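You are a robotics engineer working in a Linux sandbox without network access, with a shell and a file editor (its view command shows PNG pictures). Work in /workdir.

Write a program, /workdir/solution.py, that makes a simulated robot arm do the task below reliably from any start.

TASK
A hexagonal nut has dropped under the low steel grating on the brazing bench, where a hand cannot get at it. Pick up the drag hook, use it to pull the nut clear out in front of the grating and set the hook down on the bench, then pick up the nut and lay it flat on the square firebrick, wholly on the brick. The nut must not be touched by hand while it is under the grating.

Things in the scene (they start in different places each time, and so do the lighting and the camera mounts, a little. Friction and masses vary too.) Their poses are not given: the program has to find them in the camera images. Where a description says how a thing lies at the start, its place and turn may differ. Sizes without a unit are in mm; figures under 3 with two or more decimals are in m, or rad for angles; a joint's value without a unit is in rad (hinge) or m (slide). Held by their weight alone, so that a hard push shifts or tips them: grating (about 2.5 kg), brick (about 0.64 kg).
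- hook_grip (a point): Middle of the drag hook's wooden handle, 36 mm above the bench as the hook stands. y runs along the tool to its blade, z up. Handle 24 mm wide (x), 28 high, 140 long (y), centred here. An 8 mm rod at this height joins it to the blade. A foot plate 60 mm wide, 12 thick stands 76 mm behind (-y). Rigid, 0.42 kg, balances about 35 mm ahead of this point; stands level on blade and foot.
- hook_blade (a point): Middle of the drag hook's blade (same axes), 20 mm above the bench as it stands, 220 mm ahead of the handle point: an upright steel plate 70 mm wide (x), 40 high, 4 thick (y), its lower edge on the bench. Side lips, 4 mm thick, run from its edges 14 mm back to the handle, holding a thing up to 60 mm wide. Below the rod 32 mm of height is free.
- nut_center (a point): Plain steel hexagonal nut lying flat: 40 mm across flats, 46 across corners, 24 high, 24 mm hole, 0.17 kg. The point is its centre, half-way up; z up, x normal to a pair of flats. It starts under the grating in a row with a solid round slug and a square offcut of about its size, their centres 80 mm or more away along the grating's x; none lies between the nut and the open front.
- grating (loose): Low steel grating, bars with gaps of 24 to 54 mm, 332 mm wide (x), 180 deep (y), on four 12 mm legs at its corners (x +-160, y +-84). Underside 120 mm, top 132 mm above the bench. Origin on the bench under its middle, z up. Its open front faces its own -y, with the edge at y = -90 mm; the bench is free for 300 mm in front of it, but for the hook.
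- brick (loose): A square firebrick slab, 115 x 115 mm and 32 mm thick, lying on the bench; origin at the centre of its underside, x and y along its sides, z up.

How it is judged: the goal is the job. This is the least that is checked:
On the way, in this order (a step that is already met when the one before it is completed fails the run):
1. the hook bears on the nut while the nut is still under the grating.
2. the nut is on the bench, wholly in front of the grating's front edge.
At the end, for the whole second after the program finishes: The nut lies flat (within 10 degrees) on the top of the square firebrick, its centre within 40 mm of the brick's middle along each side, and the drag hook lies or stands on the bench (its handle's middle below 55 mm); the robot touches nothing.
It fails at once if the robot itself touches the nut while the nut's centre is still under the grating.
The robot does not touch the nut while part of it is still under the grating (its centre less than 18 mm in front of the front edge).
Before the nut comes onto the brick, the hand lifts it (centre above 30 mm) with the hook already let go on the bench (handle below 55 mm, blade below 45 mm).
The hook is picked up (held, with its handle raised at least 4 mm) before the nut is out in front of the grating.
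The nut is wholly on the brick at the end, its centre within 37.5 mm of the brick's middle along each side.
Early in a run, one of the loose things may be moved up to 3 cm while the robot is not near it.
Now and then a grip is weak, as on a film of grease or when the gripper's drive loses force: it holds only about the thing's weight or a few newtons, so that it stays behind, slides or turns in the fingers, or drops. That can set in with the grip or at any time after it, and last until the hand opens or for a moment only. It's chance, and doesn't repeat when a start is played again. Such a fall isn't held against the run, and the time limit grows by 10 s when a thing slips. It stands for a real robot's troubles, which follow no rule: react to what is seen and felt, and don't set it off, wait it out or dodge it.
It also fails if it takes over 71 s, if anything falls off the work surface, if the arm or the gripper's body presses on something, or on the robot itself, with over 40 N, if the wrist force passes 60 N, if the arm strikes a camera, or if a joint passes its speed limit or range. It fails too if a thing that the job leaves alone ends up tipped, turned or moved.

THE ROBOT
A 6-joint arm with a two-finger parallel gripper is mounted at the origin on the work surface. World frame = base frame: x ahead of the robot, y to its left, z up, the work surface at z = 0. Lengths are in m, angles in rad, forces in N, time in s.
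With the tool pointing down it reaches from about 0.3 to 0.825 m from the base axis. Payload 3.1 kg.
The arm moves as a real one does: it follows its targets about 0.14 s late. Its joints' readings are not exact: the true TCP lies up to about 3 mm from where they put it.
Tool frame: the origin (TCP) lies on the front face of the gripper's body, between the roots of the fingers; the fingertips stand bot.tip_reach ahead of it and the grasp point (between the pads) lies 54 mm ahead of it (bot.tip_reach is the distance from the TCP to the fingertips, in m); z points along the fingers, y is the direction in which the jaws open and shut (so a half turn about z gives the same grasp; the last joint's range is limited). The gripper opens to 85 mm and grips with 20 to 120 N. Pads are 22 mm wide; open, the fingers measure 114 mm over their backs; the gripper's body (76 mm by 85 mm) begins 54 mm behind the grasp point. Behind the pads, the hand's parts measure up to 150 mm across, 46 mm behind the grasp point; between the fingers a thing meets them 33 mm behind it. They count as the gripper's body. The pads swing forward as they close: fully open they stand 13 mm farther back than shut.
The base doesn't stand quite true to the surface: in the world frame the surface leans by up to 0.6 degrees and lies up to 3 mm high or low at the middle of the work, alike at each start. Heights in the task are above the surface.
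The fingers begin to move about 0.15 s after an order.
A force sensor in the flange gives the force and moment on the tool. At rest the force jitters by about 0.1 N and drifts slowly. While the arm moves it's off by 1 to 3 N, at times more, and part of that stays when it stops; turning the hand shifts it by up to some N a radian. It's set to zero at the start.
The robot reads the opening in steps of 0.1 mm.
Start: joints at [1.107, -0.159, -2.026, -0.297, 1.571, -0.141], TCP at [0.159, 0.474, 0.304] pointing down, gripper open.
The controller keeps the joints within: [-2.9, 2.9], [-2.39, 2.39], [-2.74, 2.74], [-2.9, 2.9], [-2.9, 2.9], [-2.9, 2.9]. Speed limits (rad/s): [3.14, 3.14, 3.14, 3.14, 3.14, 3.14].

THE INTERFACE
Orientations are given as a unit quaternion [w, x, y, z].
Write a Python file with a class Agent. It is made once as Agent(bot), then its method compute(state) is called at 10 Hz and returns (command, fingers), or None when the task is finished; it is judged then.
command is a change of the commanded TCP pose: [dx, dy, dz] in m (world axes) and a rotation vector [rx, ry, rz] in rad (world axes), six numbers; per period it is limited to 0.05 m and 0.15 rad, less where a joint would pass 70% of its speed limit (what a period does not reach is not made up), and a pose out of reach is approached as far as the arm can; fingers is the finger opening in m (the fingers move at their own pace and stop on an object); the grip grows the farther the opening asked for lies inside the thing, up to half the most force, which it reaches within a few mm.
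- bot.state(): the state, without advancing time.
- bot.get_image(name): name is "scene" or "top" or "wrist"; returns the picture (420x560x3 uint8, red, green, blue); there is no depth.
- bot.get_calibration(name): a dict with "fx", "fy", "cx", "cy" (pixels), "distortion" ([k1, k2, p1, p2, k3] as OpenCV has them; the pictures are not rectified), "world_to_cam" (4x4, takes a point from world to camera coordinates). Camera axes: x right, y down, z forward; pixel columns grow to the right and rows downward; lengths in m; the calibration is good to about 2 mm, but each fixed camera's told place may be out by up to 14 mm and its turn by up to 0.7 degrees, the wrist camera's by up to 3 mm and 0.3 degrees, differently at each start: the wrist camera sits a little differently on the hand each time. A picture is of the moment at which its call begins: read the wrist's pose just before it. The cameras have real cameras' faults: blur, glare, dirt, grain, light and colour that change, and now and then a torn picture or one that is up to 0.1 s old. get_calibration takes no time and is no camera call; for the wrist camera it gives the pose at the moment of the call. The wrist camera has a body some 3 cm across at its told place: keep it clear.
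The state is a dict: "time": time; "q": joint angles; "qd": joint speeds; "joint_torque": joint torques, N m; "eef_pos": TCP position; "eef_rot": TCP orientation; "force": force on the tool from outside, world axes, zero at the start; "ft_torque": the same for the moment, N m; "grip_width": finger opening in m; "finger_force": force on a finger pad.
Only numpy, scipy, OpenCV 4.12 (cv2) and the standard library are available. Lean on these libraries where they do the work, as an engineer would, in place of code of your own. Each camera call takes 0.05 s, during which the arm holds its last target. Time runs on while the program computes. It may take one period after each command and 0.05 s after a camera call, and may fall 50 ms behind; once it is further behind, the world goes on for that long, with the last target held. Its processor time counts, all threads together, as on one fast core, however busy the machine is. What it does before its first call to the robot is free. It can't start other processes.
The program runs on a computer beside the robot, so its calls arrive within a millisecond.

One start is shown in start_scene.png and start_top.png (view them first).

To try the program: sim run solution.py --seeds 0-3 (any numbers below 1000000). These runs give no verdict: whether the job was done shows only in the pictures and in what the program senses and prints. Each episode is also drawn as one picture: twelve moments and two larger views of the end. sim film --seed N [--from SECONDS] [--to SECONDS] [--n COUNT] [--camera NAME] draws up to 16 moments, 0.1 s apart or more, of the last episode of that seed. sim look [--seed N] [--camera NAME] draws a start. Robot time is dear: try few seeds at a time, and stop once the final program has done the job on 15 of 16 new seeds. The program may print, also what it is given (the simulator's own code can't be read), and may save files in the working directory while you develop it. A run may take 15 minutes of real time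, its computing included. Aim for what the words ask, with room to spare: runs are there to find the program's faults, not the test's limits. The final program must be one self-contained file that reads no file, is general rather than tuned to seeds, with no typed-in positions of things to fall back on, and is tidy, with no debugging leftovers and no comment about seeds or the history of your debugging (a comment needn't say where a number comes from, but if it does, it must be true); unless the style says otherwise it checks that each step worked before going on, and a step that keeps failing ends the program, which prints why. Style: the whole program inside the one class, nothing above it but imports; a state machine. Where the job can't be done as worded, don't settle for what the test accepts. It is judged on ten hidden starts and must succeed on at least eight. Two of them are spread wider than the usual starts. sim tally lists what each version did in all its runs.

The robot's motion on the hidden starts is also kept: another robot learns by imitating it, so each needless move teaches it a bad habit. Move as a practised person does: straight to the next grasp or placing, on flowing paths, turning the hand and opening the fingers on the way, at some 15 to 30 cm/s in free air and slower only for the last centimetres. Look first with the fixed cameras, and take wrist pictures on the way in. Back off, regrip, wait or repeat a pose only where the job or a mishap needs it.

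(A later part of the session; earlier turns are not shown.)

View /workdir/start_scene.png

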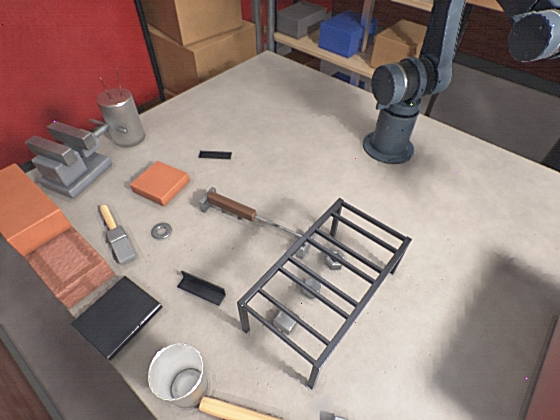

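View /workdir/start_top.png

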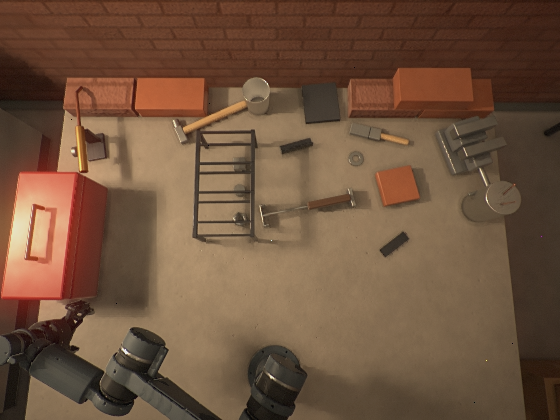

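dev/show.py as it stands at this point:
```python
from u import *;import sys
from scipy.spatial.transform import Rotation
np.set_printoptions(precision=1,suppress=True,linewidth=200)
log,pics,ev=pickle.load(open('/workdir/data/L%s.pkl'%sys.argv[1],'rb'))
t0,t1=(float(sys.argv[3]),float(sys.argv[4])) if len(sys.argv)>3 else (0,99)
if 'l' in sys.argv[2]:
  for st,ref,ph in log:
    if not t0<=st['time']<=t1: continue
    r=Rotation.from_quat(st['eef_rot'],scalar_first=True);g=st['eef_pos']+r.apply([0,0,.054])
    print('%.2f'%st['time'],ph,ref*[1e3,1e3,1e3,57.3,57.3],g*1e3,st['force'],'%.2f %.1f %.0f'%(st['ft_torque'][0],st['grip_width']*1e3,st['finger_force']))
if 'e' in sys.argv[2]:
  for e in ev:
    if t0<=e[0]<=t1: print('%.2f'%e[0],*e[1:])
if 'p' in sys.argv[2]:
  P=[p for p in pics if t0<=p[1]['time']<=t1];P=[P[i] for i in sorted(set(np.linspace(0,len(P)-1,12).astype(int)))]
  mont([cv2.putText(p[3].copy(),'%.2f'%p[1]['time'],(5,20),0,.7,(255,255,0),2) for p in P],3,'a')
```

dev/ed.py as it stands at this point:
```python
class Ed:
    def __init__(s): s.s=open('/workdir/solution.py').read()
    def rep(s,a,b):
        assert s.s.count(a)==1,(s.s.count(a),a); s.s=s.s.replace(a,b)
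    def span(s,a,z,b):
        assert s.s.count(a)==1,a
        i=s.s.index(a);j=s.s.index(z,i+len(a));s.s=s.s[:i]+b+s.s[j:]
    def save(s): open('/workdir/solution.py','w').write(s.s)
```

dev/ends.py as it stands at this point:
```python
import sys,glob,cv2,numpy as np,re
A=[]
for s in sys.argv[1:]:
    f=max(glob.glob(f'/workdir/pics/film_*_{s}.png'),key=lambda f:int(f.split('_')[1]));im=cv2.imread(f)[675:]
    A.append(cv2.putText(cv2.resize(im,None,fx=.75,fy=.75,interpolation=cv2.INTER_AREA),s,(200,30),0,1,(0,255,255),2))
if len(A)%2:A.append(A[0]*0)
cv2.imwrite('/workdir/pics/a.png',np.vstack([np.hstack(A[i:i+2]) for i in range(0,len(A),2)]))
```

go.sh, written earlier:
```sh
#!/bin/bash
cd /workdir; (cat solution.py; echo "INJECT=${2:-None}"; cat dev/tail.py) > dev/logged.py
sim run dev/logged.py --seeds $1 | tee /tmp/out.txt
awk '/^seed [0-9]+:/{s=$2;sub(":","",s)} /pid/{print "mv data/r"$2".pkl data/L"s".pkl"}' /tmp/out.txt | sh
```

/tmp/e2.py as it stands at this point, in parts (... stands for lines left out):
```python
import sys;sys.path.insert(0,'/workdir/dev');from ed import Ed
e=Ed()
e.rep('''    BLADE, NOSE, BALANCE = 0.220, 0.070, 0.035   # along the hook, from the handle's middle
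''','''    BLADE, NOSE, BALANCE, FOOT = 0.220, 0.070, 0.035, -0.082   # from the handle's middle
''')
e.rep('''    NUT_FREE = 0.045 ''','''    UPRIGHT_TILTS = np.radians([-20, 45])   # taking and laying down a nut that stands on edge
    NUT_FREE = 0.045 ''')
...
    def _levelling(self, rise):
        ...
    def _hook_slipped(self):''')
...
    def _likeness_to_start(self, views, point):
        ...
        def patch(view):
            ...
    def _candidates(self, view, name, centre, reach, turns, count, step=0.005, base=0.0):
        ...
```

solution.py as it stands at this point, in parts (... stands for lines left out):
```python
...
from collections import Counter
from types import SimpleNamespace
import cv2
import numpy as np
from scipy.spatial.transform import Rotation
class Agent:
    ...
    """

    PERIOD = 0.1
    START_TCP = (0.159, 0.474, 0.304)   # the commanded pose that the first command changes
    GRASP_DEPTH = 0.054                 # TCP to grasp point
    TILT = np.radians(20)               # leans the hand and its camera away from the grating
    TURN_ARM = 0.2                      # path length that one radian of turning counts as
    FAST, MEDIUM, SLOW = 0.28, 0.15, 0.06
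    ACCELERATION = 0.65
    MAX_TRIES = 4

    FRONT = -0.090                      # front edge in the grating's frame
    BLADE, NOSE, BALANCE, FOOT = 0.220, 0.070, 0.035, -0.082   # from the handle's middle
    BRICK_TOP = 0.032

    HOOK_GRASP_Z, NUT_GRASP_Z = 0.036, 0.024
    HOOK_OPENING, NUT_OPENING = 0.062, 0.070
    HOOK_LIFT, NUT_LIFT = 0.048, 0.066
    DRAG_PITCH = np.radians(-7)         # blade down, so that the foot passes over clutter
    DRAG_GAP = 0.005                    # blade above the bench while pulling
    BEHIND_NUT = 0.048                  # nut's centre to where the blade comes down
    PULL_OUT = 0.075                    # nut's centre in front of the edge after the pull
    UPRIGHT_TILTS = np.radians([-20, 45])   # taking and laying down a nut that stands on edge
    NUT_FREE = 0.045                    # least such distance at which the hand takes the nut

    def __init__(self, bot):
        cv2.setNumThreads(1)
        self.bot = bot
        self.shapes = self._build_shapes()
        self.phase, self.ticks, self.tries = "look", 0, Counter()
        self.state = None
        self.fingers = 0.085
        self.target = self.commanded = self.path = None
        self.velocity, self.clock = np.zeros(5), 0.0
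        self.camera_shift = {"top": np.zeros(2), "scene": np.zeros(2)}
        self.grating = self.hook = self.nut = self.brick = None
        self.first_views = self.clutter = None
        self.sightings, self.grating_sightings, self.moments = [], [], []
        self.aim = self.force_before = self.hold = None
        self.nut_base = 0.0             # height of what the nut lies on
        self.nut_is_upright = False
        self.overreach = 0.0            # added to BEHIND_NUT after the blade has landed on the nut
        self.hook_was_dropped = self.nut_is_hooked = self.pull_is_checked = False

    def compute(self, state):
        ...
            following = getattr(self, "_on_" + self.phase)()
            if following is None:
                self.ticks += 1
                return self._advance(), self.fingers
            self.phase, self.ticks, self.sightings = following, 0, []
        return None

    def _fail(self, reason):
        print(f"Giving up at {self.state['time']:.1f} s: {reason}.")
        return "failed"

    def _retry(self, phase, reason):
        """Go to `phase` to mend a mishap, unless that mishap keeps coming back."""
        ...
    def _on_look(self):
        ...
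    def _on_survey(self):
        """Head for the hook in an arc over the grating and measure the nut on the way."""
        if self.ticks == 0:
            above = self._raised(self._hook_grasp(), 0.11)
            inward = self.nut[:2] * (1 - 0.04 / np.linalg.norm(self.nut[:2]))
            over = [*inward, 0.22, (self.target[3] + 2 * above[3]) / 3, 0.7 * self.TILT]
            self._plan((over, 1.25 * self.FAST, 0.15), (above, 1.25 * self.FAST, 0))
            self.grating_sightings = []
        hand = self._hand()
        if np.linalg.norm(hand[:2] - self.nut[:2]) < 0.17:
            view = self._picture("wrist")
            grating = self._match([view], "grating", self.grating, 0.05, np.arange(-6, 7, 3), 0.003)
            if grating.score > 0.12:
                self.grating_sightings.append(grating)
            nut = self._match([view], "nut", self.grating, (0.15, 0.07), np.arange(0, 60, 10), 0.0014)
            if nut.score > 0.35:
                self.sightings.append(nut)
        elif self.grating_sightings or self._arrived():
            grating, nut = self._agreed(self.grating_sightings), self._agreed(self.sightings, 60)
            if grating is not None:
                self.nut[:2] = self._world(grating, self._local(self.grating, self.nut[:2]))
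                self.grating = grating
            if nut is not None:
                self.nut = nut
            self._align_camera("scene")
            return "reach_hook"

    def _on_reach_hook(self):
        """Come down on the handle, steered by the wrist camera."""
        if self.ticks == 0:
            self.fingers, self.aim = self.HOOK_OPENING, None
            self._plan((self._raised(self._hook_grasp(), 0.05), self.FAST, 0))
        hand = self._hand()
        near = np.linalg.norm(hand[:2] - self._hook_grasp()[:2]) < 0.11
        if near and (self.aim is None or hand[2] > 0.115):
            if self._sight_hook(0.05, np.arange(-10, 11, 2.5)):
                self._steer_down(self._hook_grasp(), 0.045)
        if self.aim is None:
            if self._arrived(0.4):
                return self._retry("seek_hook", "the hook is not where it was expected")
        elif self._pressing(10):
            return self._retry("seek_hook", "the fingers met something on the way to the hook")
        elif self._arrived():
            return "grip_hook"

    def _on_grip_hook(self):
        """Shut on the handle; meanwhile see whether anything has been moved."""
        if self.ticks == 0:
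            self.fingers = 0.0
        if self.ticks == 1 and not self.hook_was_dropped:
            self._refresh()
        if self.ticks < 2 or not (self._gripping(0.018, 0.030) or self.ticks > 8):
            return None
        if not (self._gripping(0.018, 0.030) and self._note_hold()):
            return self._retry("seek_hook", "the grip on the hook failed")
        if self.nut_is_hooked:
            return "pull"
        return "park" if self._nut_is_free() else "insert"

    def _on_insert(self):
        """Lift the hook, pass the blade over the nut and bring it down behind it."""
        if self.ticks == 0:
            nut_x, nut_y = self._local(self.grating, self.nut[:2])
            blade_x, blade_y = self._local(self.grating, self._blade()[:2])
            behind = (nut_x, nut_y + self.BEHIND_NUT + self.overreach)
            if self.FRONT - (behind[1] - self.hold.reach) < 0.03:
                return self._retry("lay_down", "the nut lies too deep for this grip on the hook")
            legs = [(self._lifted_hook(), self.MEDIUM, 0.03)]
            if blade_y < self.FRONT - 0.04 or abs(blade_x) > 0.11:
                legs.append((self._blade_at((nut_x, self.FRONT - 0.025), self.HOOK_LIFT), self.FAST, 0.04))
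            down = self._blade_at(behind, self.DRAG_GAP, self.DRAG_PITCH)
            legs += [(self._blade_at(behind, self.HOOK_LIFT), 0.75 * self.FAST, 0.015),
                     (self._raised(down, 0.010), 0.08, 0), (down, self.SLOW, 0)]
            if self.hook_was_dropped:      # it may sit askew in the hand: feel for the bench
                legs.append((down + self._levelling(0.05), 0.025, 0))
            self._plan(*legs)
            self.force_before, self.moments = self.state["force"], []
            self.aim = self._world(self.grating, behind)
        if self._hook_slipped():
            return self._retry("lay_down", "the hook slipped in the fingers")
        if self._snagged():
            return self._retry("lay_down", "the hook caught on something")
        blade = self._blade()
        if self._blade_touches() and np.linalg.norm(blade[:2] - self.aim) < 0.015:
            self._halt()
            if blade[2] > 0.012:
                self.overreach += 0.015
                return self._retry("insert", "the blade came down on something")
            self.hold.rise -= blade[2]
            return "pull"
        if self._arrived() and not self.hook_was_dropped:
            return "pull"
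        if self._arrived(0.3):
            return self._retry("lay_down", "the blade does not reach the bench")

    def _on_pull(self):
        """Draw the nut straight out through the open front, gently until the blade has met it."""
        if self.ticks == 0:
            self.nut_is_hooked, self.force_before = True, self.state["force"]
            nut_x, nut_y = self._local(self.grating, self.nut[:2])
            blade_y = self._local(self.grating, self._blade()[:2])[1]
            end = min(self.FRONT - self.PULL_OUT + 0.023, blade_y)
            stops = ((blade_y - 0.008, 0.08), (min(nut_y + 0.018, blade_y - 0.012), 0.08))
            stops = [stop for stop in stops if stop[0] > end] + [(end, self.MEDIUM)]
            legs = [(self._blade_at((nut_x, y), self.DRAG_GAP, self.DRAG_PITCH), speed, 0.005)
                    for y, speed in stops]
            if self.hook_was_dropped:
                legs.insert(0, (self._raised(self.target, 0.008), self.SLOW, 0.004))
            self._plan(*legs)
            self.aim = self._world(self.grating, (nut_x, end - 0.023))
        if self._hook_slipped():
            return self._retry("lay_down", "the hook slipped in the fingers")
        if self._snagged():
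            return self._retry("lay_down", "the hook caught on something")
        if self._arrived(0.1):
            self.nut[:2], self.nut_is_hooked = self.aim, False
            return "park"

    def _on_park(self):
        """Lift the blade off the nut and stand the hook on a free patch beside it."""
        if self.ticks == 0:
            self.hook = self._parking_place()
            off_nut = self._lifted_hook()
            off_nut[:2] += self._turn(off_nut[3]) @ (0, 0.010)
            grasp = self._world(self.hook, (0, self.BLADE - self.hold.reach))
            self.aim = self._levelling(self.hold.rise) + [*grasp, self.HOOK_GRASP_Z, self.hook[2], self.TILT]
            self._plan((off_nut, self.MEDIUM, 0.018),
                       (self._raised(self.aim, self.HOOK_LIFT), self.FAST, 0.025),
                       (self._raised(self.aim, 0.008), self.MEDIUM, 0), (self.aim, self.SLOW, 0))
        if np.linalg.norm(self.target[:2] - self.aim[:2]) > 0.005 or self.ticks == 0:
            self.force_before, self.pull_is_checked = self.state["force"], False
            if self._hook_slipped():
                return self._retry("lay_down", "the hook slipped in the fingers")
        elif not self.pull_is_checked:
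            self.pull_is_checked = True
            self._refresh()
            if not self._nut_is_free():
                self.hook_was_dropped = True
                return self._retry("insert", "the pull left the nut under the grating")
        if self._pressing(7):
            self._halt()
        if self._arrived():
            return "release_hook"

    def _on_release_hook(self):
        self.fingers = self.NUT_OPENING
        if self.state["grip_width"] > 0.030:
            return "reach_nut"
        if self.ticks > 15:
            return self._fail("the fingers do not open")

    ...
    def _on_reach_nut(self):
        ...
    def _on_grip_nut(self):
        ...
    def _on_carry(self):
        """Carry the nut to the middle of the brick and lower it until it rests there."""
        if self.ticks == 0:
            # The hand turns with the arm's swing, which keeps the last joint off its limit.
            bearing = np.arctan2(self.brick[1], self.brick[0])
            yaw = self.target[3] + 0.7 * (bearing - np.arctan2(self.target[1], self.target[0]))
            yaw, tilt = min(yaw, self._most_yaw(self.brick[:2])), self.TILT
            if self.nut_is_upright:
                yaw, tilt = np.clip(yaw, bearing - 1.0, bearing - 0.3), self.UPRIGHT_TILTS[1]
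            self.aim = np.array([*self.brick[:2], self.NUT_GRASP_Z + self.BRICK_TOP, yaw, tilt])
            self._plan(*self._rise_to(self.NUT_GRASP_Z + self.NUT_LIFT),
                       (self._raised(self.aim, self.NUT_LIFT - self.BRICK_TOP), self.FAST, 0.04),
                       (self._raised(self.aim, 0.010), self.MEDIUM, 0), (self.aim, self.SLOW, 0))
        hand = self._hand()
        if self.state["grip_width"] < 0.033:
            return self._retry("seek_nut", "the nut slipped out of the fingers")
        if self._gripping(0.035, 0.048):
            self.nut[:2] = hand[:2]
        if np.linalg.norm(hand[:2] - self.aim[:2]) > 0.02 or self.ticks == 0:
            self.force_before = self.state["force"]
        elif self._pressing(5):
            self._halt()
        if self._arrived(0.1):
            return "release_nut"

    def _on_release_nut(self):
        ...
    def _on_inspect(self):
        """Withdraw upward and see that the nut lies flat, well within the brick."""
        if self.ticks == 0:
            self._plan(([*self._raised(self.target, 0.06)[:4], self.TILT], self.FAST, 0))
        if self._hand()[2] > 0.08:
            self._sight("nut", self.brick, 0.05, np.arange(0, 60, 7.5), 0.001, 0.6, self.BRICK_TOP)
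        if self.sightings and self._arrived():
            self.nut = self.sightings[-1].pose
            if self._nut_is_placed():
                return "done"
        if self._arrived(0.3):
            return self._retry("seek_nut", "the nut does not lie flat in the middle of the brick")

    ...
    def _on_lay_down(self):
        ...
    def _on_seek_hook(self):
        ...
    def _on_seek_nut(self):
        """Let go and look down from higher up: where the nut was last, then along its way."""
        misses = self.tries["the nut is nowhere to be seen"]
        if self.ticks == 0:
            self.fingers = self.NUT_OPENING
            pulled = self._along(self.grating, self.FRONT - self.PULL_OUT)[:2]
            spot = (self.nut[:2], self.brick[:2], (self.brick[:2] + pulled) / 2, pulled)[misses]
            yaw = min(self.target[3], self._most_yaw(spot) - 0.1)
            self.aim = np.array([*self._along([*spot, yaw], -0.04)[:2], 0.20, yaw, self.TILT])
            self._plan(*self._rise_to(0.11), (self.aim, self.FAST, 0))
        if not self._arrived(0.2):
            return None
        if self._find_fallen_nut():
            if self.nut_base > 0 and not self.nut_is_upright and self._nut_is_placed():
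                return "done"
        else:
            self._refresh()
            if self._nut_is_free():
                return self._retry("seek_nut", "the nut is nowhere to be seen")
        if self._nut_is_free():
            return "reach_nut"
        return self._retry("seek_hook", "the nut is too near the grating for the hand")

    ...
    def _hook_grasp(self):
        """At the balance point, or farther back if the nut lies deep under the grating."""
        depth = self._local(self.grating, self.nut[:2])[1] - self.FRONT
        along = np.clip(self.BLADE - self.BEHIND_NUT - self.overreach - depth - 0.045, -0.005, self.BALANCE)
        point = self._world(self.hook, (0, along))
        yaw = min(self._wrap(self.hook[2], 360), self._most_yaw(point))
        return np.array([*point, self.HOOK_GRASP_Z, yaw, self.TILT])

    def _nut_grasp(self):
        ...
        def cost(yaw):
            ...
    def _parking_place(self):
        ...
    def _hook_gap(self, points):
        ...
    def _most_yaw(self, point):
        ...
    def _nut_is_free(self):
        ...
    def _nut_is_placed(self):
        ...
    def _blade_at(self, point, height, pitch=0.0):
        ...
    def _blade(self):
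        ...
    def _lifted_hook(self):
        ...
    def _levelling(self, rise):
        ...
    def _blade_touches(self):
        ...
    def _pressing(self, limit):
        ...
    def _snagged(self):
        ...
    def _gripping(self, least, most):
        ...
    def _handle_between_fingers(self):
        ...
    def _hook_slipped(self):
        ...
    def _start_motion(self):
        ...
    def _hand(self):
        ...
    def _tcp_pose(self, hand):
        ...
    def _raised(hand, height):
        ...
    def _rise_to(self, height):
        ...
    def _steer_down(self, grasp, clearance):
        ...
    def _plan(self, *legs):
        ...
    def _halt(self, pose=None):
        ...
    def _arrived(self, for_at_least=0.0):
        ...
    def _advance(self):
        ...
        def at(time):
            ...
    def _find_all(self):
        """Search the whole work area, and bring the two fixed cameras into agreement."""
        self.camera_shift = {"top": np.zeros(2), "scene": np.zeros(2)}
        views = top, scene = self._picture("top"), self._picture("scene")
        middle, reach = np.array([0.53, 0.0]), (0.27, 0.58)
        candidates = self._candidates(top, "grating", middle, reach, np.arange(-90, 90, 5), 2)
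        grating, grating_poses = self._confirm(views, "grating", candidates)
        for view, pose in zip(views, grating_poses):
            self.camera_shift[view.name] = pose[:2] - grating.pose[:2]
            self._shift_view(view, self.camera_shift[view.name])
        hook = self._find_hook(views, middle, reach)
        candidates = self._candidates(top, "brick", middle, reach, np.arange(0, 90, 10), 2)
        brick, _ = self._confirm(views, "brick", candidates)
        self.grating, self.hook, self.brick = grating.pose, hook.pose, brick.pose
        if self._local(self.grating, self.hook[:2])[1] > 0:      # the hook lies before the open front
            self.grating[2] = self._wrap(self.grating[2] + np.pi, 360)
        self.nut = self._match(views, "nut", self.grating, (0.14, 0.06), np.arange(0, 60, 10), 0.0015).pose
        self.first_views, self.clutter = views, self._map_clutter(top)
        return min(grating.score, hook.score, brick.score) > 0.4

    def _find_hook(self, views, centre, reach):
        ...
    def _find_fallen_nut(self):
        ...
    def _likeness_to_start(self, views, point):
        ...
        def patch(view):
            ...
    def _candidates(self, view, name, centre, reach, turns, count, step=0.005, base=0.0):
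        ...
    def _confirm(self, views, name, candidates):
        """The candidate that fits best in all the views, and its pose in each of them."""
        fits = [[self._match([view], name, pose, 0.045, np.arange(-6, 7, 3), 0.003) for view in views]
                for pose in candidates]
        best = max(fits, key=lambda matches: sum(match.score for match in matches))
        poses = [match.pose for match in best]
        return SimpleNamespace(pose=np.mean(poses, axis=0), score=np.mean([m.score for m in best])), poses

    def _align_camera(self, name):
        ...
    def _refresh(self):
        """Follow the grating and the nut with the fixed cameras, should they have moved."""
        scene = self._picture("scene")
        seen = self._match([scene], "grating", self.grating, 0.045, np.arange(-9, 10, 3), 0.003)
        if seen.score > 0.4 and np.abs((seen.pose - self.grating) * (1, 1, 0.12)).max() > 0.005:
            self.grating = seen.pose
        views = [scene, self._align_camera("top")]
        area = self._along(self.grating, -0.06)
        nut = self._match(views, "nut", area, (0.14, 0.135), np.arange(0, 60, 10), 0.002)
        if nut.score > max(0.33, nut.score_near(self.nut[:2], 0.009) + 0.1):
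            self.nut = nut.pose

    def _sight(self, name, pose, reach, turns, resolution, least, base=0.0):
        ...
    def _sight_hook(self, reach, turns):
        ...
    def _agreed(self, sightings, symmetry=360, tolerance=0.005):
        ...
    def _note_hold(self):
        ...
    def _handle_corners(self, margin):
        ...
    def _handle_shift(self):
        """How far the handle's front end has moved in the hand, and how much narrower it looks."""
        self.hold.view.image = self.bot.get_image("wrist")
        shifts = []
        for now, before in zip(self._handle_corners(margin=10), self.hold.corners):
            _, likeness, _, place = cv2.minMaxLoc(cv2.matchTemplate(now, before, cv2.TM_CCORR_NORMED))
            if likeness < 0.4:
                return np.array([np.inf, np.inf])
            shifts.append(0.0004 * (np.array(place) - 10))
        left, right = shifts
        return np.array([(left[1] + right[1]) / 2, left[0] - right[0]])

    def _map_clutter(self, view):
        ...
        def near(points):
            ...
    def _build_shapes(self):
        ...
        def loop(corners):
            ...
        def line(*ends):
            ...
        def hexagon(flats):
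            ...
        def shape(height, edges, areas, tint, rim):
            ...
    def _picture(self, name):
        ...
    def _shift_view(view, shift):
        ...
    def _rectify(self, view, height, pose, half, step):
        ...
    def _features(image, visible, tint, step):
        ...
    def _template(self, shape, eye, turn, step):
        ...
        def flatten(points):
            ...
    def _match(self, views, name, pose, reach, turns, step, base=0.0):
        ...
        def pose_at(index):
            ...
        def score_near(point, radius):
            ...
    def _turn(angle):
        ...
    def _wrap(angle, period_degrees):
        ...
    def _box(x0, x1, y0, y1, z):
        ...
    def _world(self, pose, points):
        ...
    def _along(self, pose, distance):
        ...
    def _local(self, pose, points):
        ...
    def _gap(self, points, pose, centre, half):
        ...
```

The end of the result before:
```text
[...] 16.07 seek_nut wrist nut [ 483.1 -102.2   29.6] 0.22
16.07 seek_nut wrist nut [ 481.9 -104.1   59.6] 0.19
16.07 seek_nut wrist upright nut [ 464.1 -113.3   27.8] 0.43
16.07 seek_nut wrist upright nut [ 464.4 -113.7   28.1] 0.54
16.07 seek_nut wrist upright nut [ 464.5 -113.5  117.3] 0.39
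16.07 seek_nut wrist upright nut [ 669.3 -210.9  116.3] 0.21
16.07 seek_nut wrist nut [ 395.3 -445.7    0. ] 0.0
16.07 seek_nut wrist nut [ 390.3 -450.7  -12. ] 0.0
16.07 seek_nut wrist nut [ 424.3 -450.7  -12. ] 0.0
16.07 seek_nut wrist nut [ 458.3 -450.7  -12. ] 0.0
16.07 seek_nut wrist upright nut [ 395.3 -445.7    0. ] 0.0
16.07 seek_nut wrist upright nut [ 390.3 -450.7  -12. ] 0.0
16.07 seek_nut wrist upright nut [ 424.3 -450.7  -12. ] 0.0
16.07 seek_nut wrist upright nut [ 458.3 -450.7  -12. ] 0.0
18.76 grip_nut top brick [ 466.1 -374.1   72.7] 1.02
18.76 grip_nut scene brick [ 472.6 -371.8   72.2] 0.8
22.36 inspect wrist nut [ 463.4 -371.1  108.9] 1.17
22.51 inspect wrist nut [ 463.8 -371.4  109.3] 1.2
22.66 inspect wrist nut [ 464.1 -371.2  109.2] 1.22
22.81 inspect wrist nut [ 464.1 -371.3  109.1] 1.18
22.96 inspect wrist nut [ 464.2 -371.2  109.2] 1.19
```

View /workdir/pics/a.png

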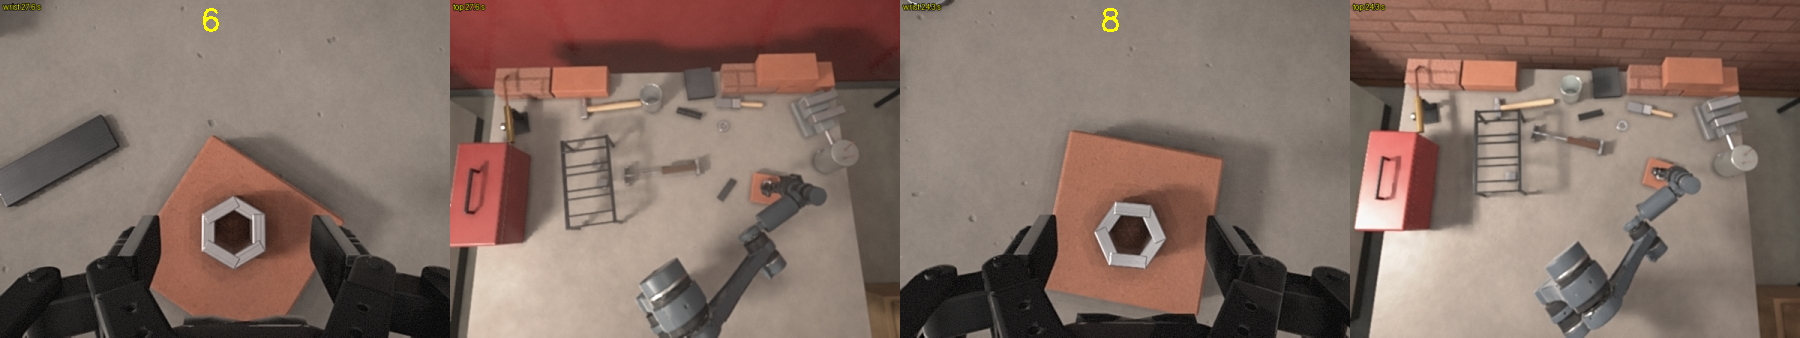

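```bash
cd /workdir; python3 dev/show.py 6 lep 10.4 13.7
```

View /workdir/pics/a.png

```text
10.49 insert [378.1 110.4  58.9   6.9  10.9] [377.6 110.6  61.8] [-2.1  1.  -2.7] -0.29 23.4 59
10.59 insert [378.1 110.4  57.7   6.9  10.3] [377.7 110.6  60.5] [-2.4  0.3 -2.5] -0.27 23.4 59
10.69 insert [378.1 110.4  56.4   6.9   9.6] [377.7 110.6  59.2] [-2.7  0.4 -2.6] -0.25 23.4 59
10.84 insert [378.1 110.4  55.1   6.9   9. ] [377.7 110.6  57.7] [-2.   0.6 -2.8] -0.23 23.4 59
10.94 insert [378.1 110.4  53.9   6.9   8.4] [377.7 110.6  56.6] [-2.6  0.4 -2.6] -0.22 23.4 59
11.04 insert [378.1 110.4  52.6   6.9   7.8] [377.7 110.6  55.4] [-2.4  0.6 -2.3] -0.21 23.4 59
11.14 insert [378.1 110.4  51.4   6.9   7.2] [377.7 110.6  54.1] [-1.8  0.5 -2.9] -0.19 23.4 59
11.29 insert [378.1 110.4  50.1   6.9   6.5] [377.6 110.6  52.6] [-2.1  0.2 -2.3] -0.15 23.4 59
11.39 insert [378.1 110.4  48.8   6.9   5.9] [378.  111.3  52. ] [-2.5 -0.6 -0.5] 0.12 23.4 60
11.49 insert [378.1 110.4  47.6   6.9   5.3] [378.2 112.1  51.1] [-1.6  1.3  1. ] 0.60 23.4 59
11.59 pull [378.  111.7  52.8   7.    6.4] [378.  111.7  49.6] [-2.7  0.6  1.1] 0.70 23.4 60
11.74 pull [378.3 108.4  55.6   6.9   6.8] [377.9 111.4  48.4] [-2.6  0.3  1.4] 0.65 23.4 60
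11.84 pull [379.1 101.5  52.5   6.9   7.4] [376.7 111.5  50. ] [-1.3  1.2 -2.5] 0.09 23.4 59
11.94 pull [380.1  93.6  52.    6.9   7.5] [376.8 108.   52.2] [-2.3  0.3 -2.7] -0.18 23.4 59
12.09 pull [381.1  85.7  52.    6.9   7.5] [379.  101.3  52.5] [-2.   0.9 -3. ] -0.12 23.4 59
12.19 pull [382.4  74.6  52.    6.9   7.5] [379.3  95.2  51.6] [-2.3  0.9 -3.6] -0.16 23.4 59
12.29 pull [384.2  59.8  52.    6.9   7.5] [380.5  87.3  51.8] [-2.2  0.6 -3.1] -0.11 23.4 59
12.39 pull [386.   44.9  52.    6.9   7.5] [381.8  77.4  51.9] [-2.5  2.5 -3.1] 0.05 23.4 59
12.54 lay_down [387.4  33.5  52.    6.9   7.5] [383.3  59.7  51.4] [-1.9  1.  -2.8] -0.09 23.4 59
12.69 lay_down [387.8  30.1  48.1   6.9   8.5] [383.4  46.6  50.3] [-2.8  1.2 -3.3] -0.04 23.4 59
12.79 lay_down [387.8  30.   43.8   6.9   9.6] [384.   37.9  49.9] [-3.7  0.5 -3.8] -0.18 23.4 59
12.89 lay_down [387.8  30.   40.8   6.9  10.4] [385.9  32.1  48.8] [-2.   0.8 -2.2] -0.17 23.4 59
12.99 lay_down [387.8  30.   37.9   6.9  11.1] [385.9  30.7  44.6] [-2.5  0.9 -3.3] -0.13 23.4 59
13.09 lay_down [387.8  30.   34.9   6.9  11.9] [386.6  30.2  41.5] [-2.   0.6 -2.9] -0.20 23.4 59
13.19 lay_down [387.8  30.   31.9   6.9  12.7] [387.   30.1  38.5] [-2.1  0.9 -3.2] -0.24 23.4 59
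13.29 lay_down [387.8  30.   28.9   6.9  13.4] [387.1  30.1  35.5] [-2.2  0.2 -2.9] -0.27 23.4 59
13.39 lay_down [387.8  30.   26.1   6.9  14.2] [387.3  30.1  32.5] [-2.2  0.6 -2.9] -0.29 23.4 59
13.49 lay_down [387.8  30.   24.8   6.9  14.5] [387.3  30.2  29.6] [-2.1  0.9 -2.8] -0.30 23.4 59
13.59 seek_hook [388.3  29.8  27.7   6.8  13.8] [388.3  29.8  27.7] [-3.7  1.7  4.6] -0.64 23.4 60
13.69 seek_hook [388.3  29.8  27.7   6.8  13.8] [389.1  29.5  27.1] [-3.3  1.3  5. ] -0.79 23.4 60
10.69 insert wrist handle [0. 0.] 0
11.14 insert wrist handle [0. 0.] 0
11.59 insert wrist handle [-0.8  0. ] 0
11.94 pull wrist handle [-0.8  0. ] 0
12.39 pull wrist handle [-1.2  0. ] 0
12.54 pull wrist handle [-1.2  0. ] 0
```

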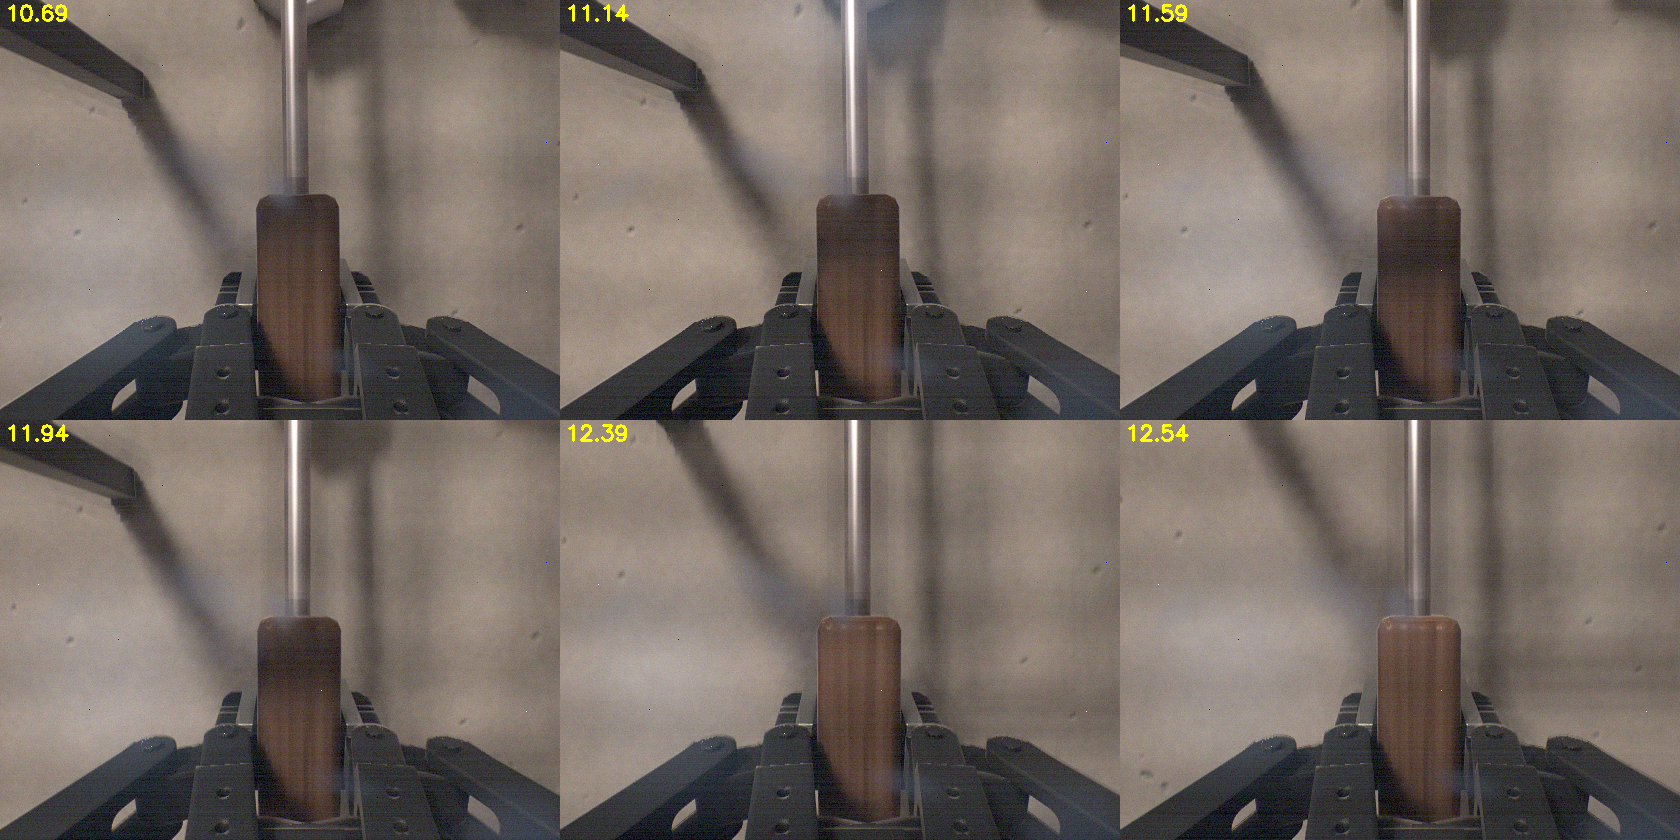

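```bash
cd /workdir; cat > /tmp/e3.py <<'E'
import sys;sys.path.insert(0,'/workdir/dev');from ed import Ed
e=Ed()
e.s=e.s.replace('hook_was_dropped','hook_may_be_askew')
e.rep('''    BLADE, NOSE, BALANCE''','''    LANE = 0.108                        # how far off the middle the blade may pass between the legs
    BLADE, NOSE, BALANCE''')
e.rep('''    UPRIGHT_TILTS''','''    STAND_OFF = 0.048                   # grasp point in front of the edge at the deepest reach
    UPRIGHT_TILTS''')
e.rep("(over, 1.25 * self.FAST, 0.15), (above, 1.25 * self.FAST, 0)","(over, self.FAST, 0.15), (above, self.FAST, 0)")
e.rep("FAST, MEDIUM, SLOW = 0.28","FAST, MEDIUM, SLOW = 0.29")
e.rep('''        hand = self._hand()
        if np.linalg.norm(hand[:2] - self.nut[:2]) < 0.17:
''','''        best_view = self._along([*self.nut[:2], self.grating[2]], -0.04)[:2]
        if np.linalg.norm(self._hand()[:2] - best_view) < 0.12 and not self._arrived():
''')
e.rep('''            nut = self._match([view], "nut", self.grating, (0.15, 0.07), np.arange(0, 60, 10), 0.0014)''',
'''            row = self._along(self.grating, self._local(self.grating, self.nut[:2])[1])
            nut = self._match([view], "nut", row, (0.15, 0.055), np.arange(-5, 60, 10), 0.0014)''')
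e.rep('''        if self.ticks == 1 and not self.hook_may_be_askew:
''','''        blade = self._along(self.hook, self.BLADE)[:2]
        if self.ticks == 1 and not self.nut_is_hooked and self._local(self.grating, blade)[1] < self.FRONT:
''')
e.rep('''self.hold.reach) < 0.03:''','''self.hold.reach) < self.STAND_OFF - 0.01:''')
e.span('''            if blade_y < self.FRONT - 0.04 or''','''            down = self._blade_at''','''            lane = np.clip(nut_x, -self.LANE, self.LANE)
            if blade_y < self.FRONT - 0.04 or (blade_y < self.FRONT + 0.03 and abs(blade_x) > self.LANE):
                legs.append((self._blade_at((lane, self.FRONT - 0.025), self.HOOK_LIFT), self.FAST, 0.04))
            if blade_y < self.FRONT + 0.03 and lane != nut_x:
                legs.append((self._blade_at((lane, self.FRONT + 0.04), self.HOOK_LIFT), self.MEDIUM, 0.01))
''')
e.rep('''            self.hold.rise -= blade[2]
''','''            self.hold.rise -= blade[2]
            self.hold.corners = None       # the touch turns the handle a little in the pads
''')
e.span('''            stops = ((blade_y - 0.008''','''            if self.hook_may_be_askew:
                legs.insert''','''            lane = np.clip(nut_x, -self.LANE, self.LANE)
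            stops = ((nut_x, blade_y - 0.008, 0.08), (nut_x, nut_y + 0.018, 0.08),
                     (lane, self.FRONT + 0.03, self.MEDIUM))
            stops = [stop for stop in stops if end < stop[1] < blade_y - 0.005] + [(lane, end, self.MEDIUM)]
            legs = [(self._blade_at((x, y), self.DRAG_GAP, self.DRAG_PITCH), speed, 0.005)
                    for x, y, speed in sorted(stops, key=lambda stop: -stop[1])]
''')
e.rep("self._world(self.grating, (nut_x, end - 0.023))","self._world(self.grating, (lane, end - 0.023))")
e.span('''        if self._hand()[2] > 0.08:''','''        if self._arrived(0.3):
            return self._retry("seek_nut", "the nut does not''','''        if self._arrived():
            view = self._picture("wrist")
            brick = self._match([view], "brick", self.brick, 0.03, np.arange(-4, 5, 2), 0.002)
            nut = self._match([view], "nut", self.brick, 0.05, np.arange(0, 60, 7.5), 0.001, self.BRICK_TOP)
            if brick.score > 0.45:
                self.brick = brick.pose
            if nut.score > 0.65:
                self.nut = nut.pose
                if self._nut_is_placed():
                    return self._succeed()
''')
e.rep('''self._nut_is_placed():
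                return "done"''','''self._nut_is_placed():
                return self._succeed()''')
e.rep('''    def _fail(self''','''    def _succeed(self):
        offset = 1000 * np.abs(self._local(self.brick, self.nut[:2])).max()
        print(f"Done at {self.state['time']:.1f} s: the nut lies flat, {offset:.0f} mm from the brick's middle.")
        return "done"

    def _fail(self''')
e.span('''        depth = self._local(self.grating, self.nut[:2])[1] - self.FRONT''','''        point = self._world(self.hook''','''        nut_y, handle_y = self._local(self.grating, [self.nut[:2], self.hook[:2]])[:, 1]
        deepest = max(handle_y, nut_y + self.BEHIND_NUT + self.overreach - self.BLADE)
        along = np.clip(self.FRONT - self.STAND_OFF - deepest, -0.005, self.BALANCE)
''')
e.rep('''        area = self._along(self.grating, -0.06)
        nut = self._match(views, "nut", area, (0.14, 0.135), np.arange(0, 60, 10), 0.002)''',
'''        lane = self._world(self.grating, (self._local(self.grating, self.nut[:2])[0], -0.06))
        nut = self._match(views, "nut", [*lane, self.grating[2]], (0.04, 0.135), np.arange(0, 60, 10), 0.0015)''')
e.rep('''        self.hold.view.image = self.bot.get_image("wrist")
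''','''        self.hold.view.image = self.bot.get_image("wrist")
        if self.hold.corners is None:
            self.hold.corners = self._handle_corners(margin=0)
''')
e.rep("brick.score) > 0.4","brick.score) > 0.33")
e.rep('''        poses = [match.pose for match in best]
        return SimpleNamespace(pose=np.mean(poses, axis=0), score=np.mean([m.score for m in best])), poses''',
'''        poses, scores = [match.pose for match in best], np.array([match.score for match in best])
        pose = np.average(poses, axis=0, weights=np.clip(scores - 0.25, 0.001, 0.25))
        return SimpleNamespace(pose=pose, score=scores.mean()), poses''')
e.save()
E
python3 /tmp/e3.py; dev/go.sh 10 "('insert',0,(0.0003,9))" | grep -v drawn;  dev/go.sh 11 "('carry',0,(0.001,0.6))" | grep -v drawn; dev/go.sh 12 "('carry',19,(0.002,0.2))" | grep -v drawn; dev/go.sh 13 "('insert',17,(0.002,0.1))" | grep -v drawn;  python3 dev/ends.py 10 11 12 13; for s in 10 11 12 13; do python3 dev/show.py $s e | grep -E 'inspect|survey.*nut'; done
```

View /workdir/pics/a.png

```text
seed 10: ran (22.07 s, 0.47 s of it while the program computed)
  peaks (forces smoothed over 0.04 s; joint_speed as a share of its limit): {'wrist_N': 5.43, 'joint_speed': 0.45}
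  printed:
    survey@0.0 reach_hook@3.2 grip_hook@4.6 insert@5.1 pull@7.0 park@8.6 release_hook@10.3 reach_nut@10.7 grip_nut@12.8 carry@13.2 13.8 s: the nut slipped out of the fingers; trying again.
    seek_nut@13.8 reach_nut@14.9 grip_nut@16.6 carry@17.0 release_nut@19.7 inspect@20.0 Done at 20.7 s: the nut lies flat, 6 mm from the brick's middle.
    done@20.7 
    pid 27213 G [531. 265.   3.] nut on brick [6. 6.]
1 run
seed 11: ran (19.22 s, 0.32 s of it while the program computed)
  peaks (forces smoothed over 0.04 s; joint_speed as a share of its limit): {'wrist_N': 5.65, 'joint_speed': 0.43}
  printed:
    survey@0.0 reach_hook@3.2 grip_hook@4.9 insert@5.4 pull@7.9 park@9.7 release_hook@11.3 reach_nut@11.6 grip_nut@13.6 carry@14.0 release_nut@16.9 inspect@17.2 Done at 17.9 s: the nut lies flat, 7 mm from the brick's middle.
    done@17.9 
    pid 30423 G [527. 227.  -6.] nut on brick [7. 3.]
1 run
seed 12: ran (26.01 s, 0.46 s of it while the program computed)
  peaks (forces smoothed over 0.04 s; joint_speed as a share of its limit): {'wrist_N': 20.24, 'joint_speed': 0.5}
  printed:
    survey@0.0 reach_hook@2.9 grip_hook@4.5 insert@4.9 5.2 s: the hook slipped in the fingers; trying again.
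    seek_hook@5.2 reach_hook@6.3 grip_hook@7.3 insert@7.8 pull@10.9 park@12.9 release_hook@14.3 reach_nut@14.6 grip_nut@16.5 carry@16.9 19.3 s: the nut slipped out of the fingers; trying again.
    seek_nut@19.3 reach_nut@20.5 grip_nut@22.2 carry@22.6 release_nut@23.7 inspect@24.0 Done at 24.7 s: the nut lies flat, 4 mm from the brick's middle.
    done@24.7 
    pid 738 G [566. 326.  -5.] nut on brick [4. 4.]
1 run
seed 13: ran (22.43 s, 0.33 s of it while the program computed)
  peaks (forces smoothed over 0.04 s; joint_speed as a share of its limit): {'wrist_N': 5.57, 'joint_speed': 0.46}
  printed:
    survey@0.0 reach_hook@2.7 grip_hook@4.3 insert@4.8 7.0 s: the hook slipped in the fingers; trying again.
    seek_hook@7.0 reach_hook@8.1 grip_hook@9.2 insert@9.7 pull@11.3 park@13.4 release_hook@14.8 reach_nut@15.1 grip_nut@16.8 carry@17.2 release_nut@20.1 inspect@20.4 Done at 21.1 s: the nut lies flat, 3 mm from the brick's middle.
    done@21.1 
    pid 4623 G [486. 282.  -4.] nut on brick [-0.  3.]
1 run
2.35 survey wrist nut [625.2 235.5  11.3] 0.48
2.50 survey wrist nut [624.9 235.7   8.2] 0.51
2.65 survey wrist nut [627.6 230.7   8.4] 0.64
2.80 survey wrist nut [624.9 234.3   8.8] 0.69
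2.95 survey wrist nut [625.8 234.4  11. ] 0.72
3.10 survey wrist nut [625.9 235.6   9. ] 0.55
20.72 inspect wrist brick [ 596.  -364.1   78.7] 0.7
20.72 inspect wrist nut [ 591.5 -357.4  124.2] 1.21
2.32 survey wrist nut [615.1 188.9  37.7] 0.49
2.47 survey wrist nut [618.6 182.6  41.6] 0.41
2.62 survey wrist nut [615.  189.3  40.3] 0.56
2.77 survey wrist nut [615.  188.8  38.8] 0.74
2.92 survey wrist nut [615.  188.7  38.3] 0.9
3.07 survey wrist nut [614.8 188.4  38.7] 0.95
17.87 inspect wrist brick [ 438.  -462.     2.5] 0.69
17.87 inspect wrist nut [ 444.8 -459.    45. ] 1.21
1.73 survey wrist nut [473.4 303.2  37.9] 0.53
1.88 survey wrist nut [472.9 303.7  36.1] 0.52
2.03 survey wrist nut [473.  303.2  39.3] 0.59
2.18 survey wrist nut [472.9 303.1  38.5] 0.97
2.33 survey wrist nut [472.5 303.1  37.6] 1.03
2.48 survey wrist nut [475.4 299.3  38.6] 1.04
2.63 survey wrist nut [472.1 302.5  38.2] 1.02
2.78 survey wrist nut [471.9 303.   37.2] 0.98
24.66 inspect wrist brick [ 610.5 -237.4   75.4] 0.66
24.66 inspect wrist nut [ 607.6 -232.1  121. ] 1.17
1.53 survey wrist nut [393.9 280.7  -0.4] 0.51
1.68 survey wrist nut [392.9 280.8  -2.1] 0.56
1.83 survey wrist nut [392.3 281.2  -1.4] 0.62
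1.98 survey wrist nut [396.9 277.4  -8.7] 0.69
2.13 survey wrist nut [393.3 281.1  -1.7] 1.0
2.28 survey wrist nut [392.8 281.1  -1.7] 1.09
2.43 survey wrist nut [392.6 281.4  -1.8] 1.11
2.58 survey wrist nut [392.5 281.5  -1.6] 1.1
21.08 inspect wrist brick [ 559.  -367.1   17.8] 0.81
21.08 inspect wrist nut [ 557.6 -364.3   50.1] 1.17
```

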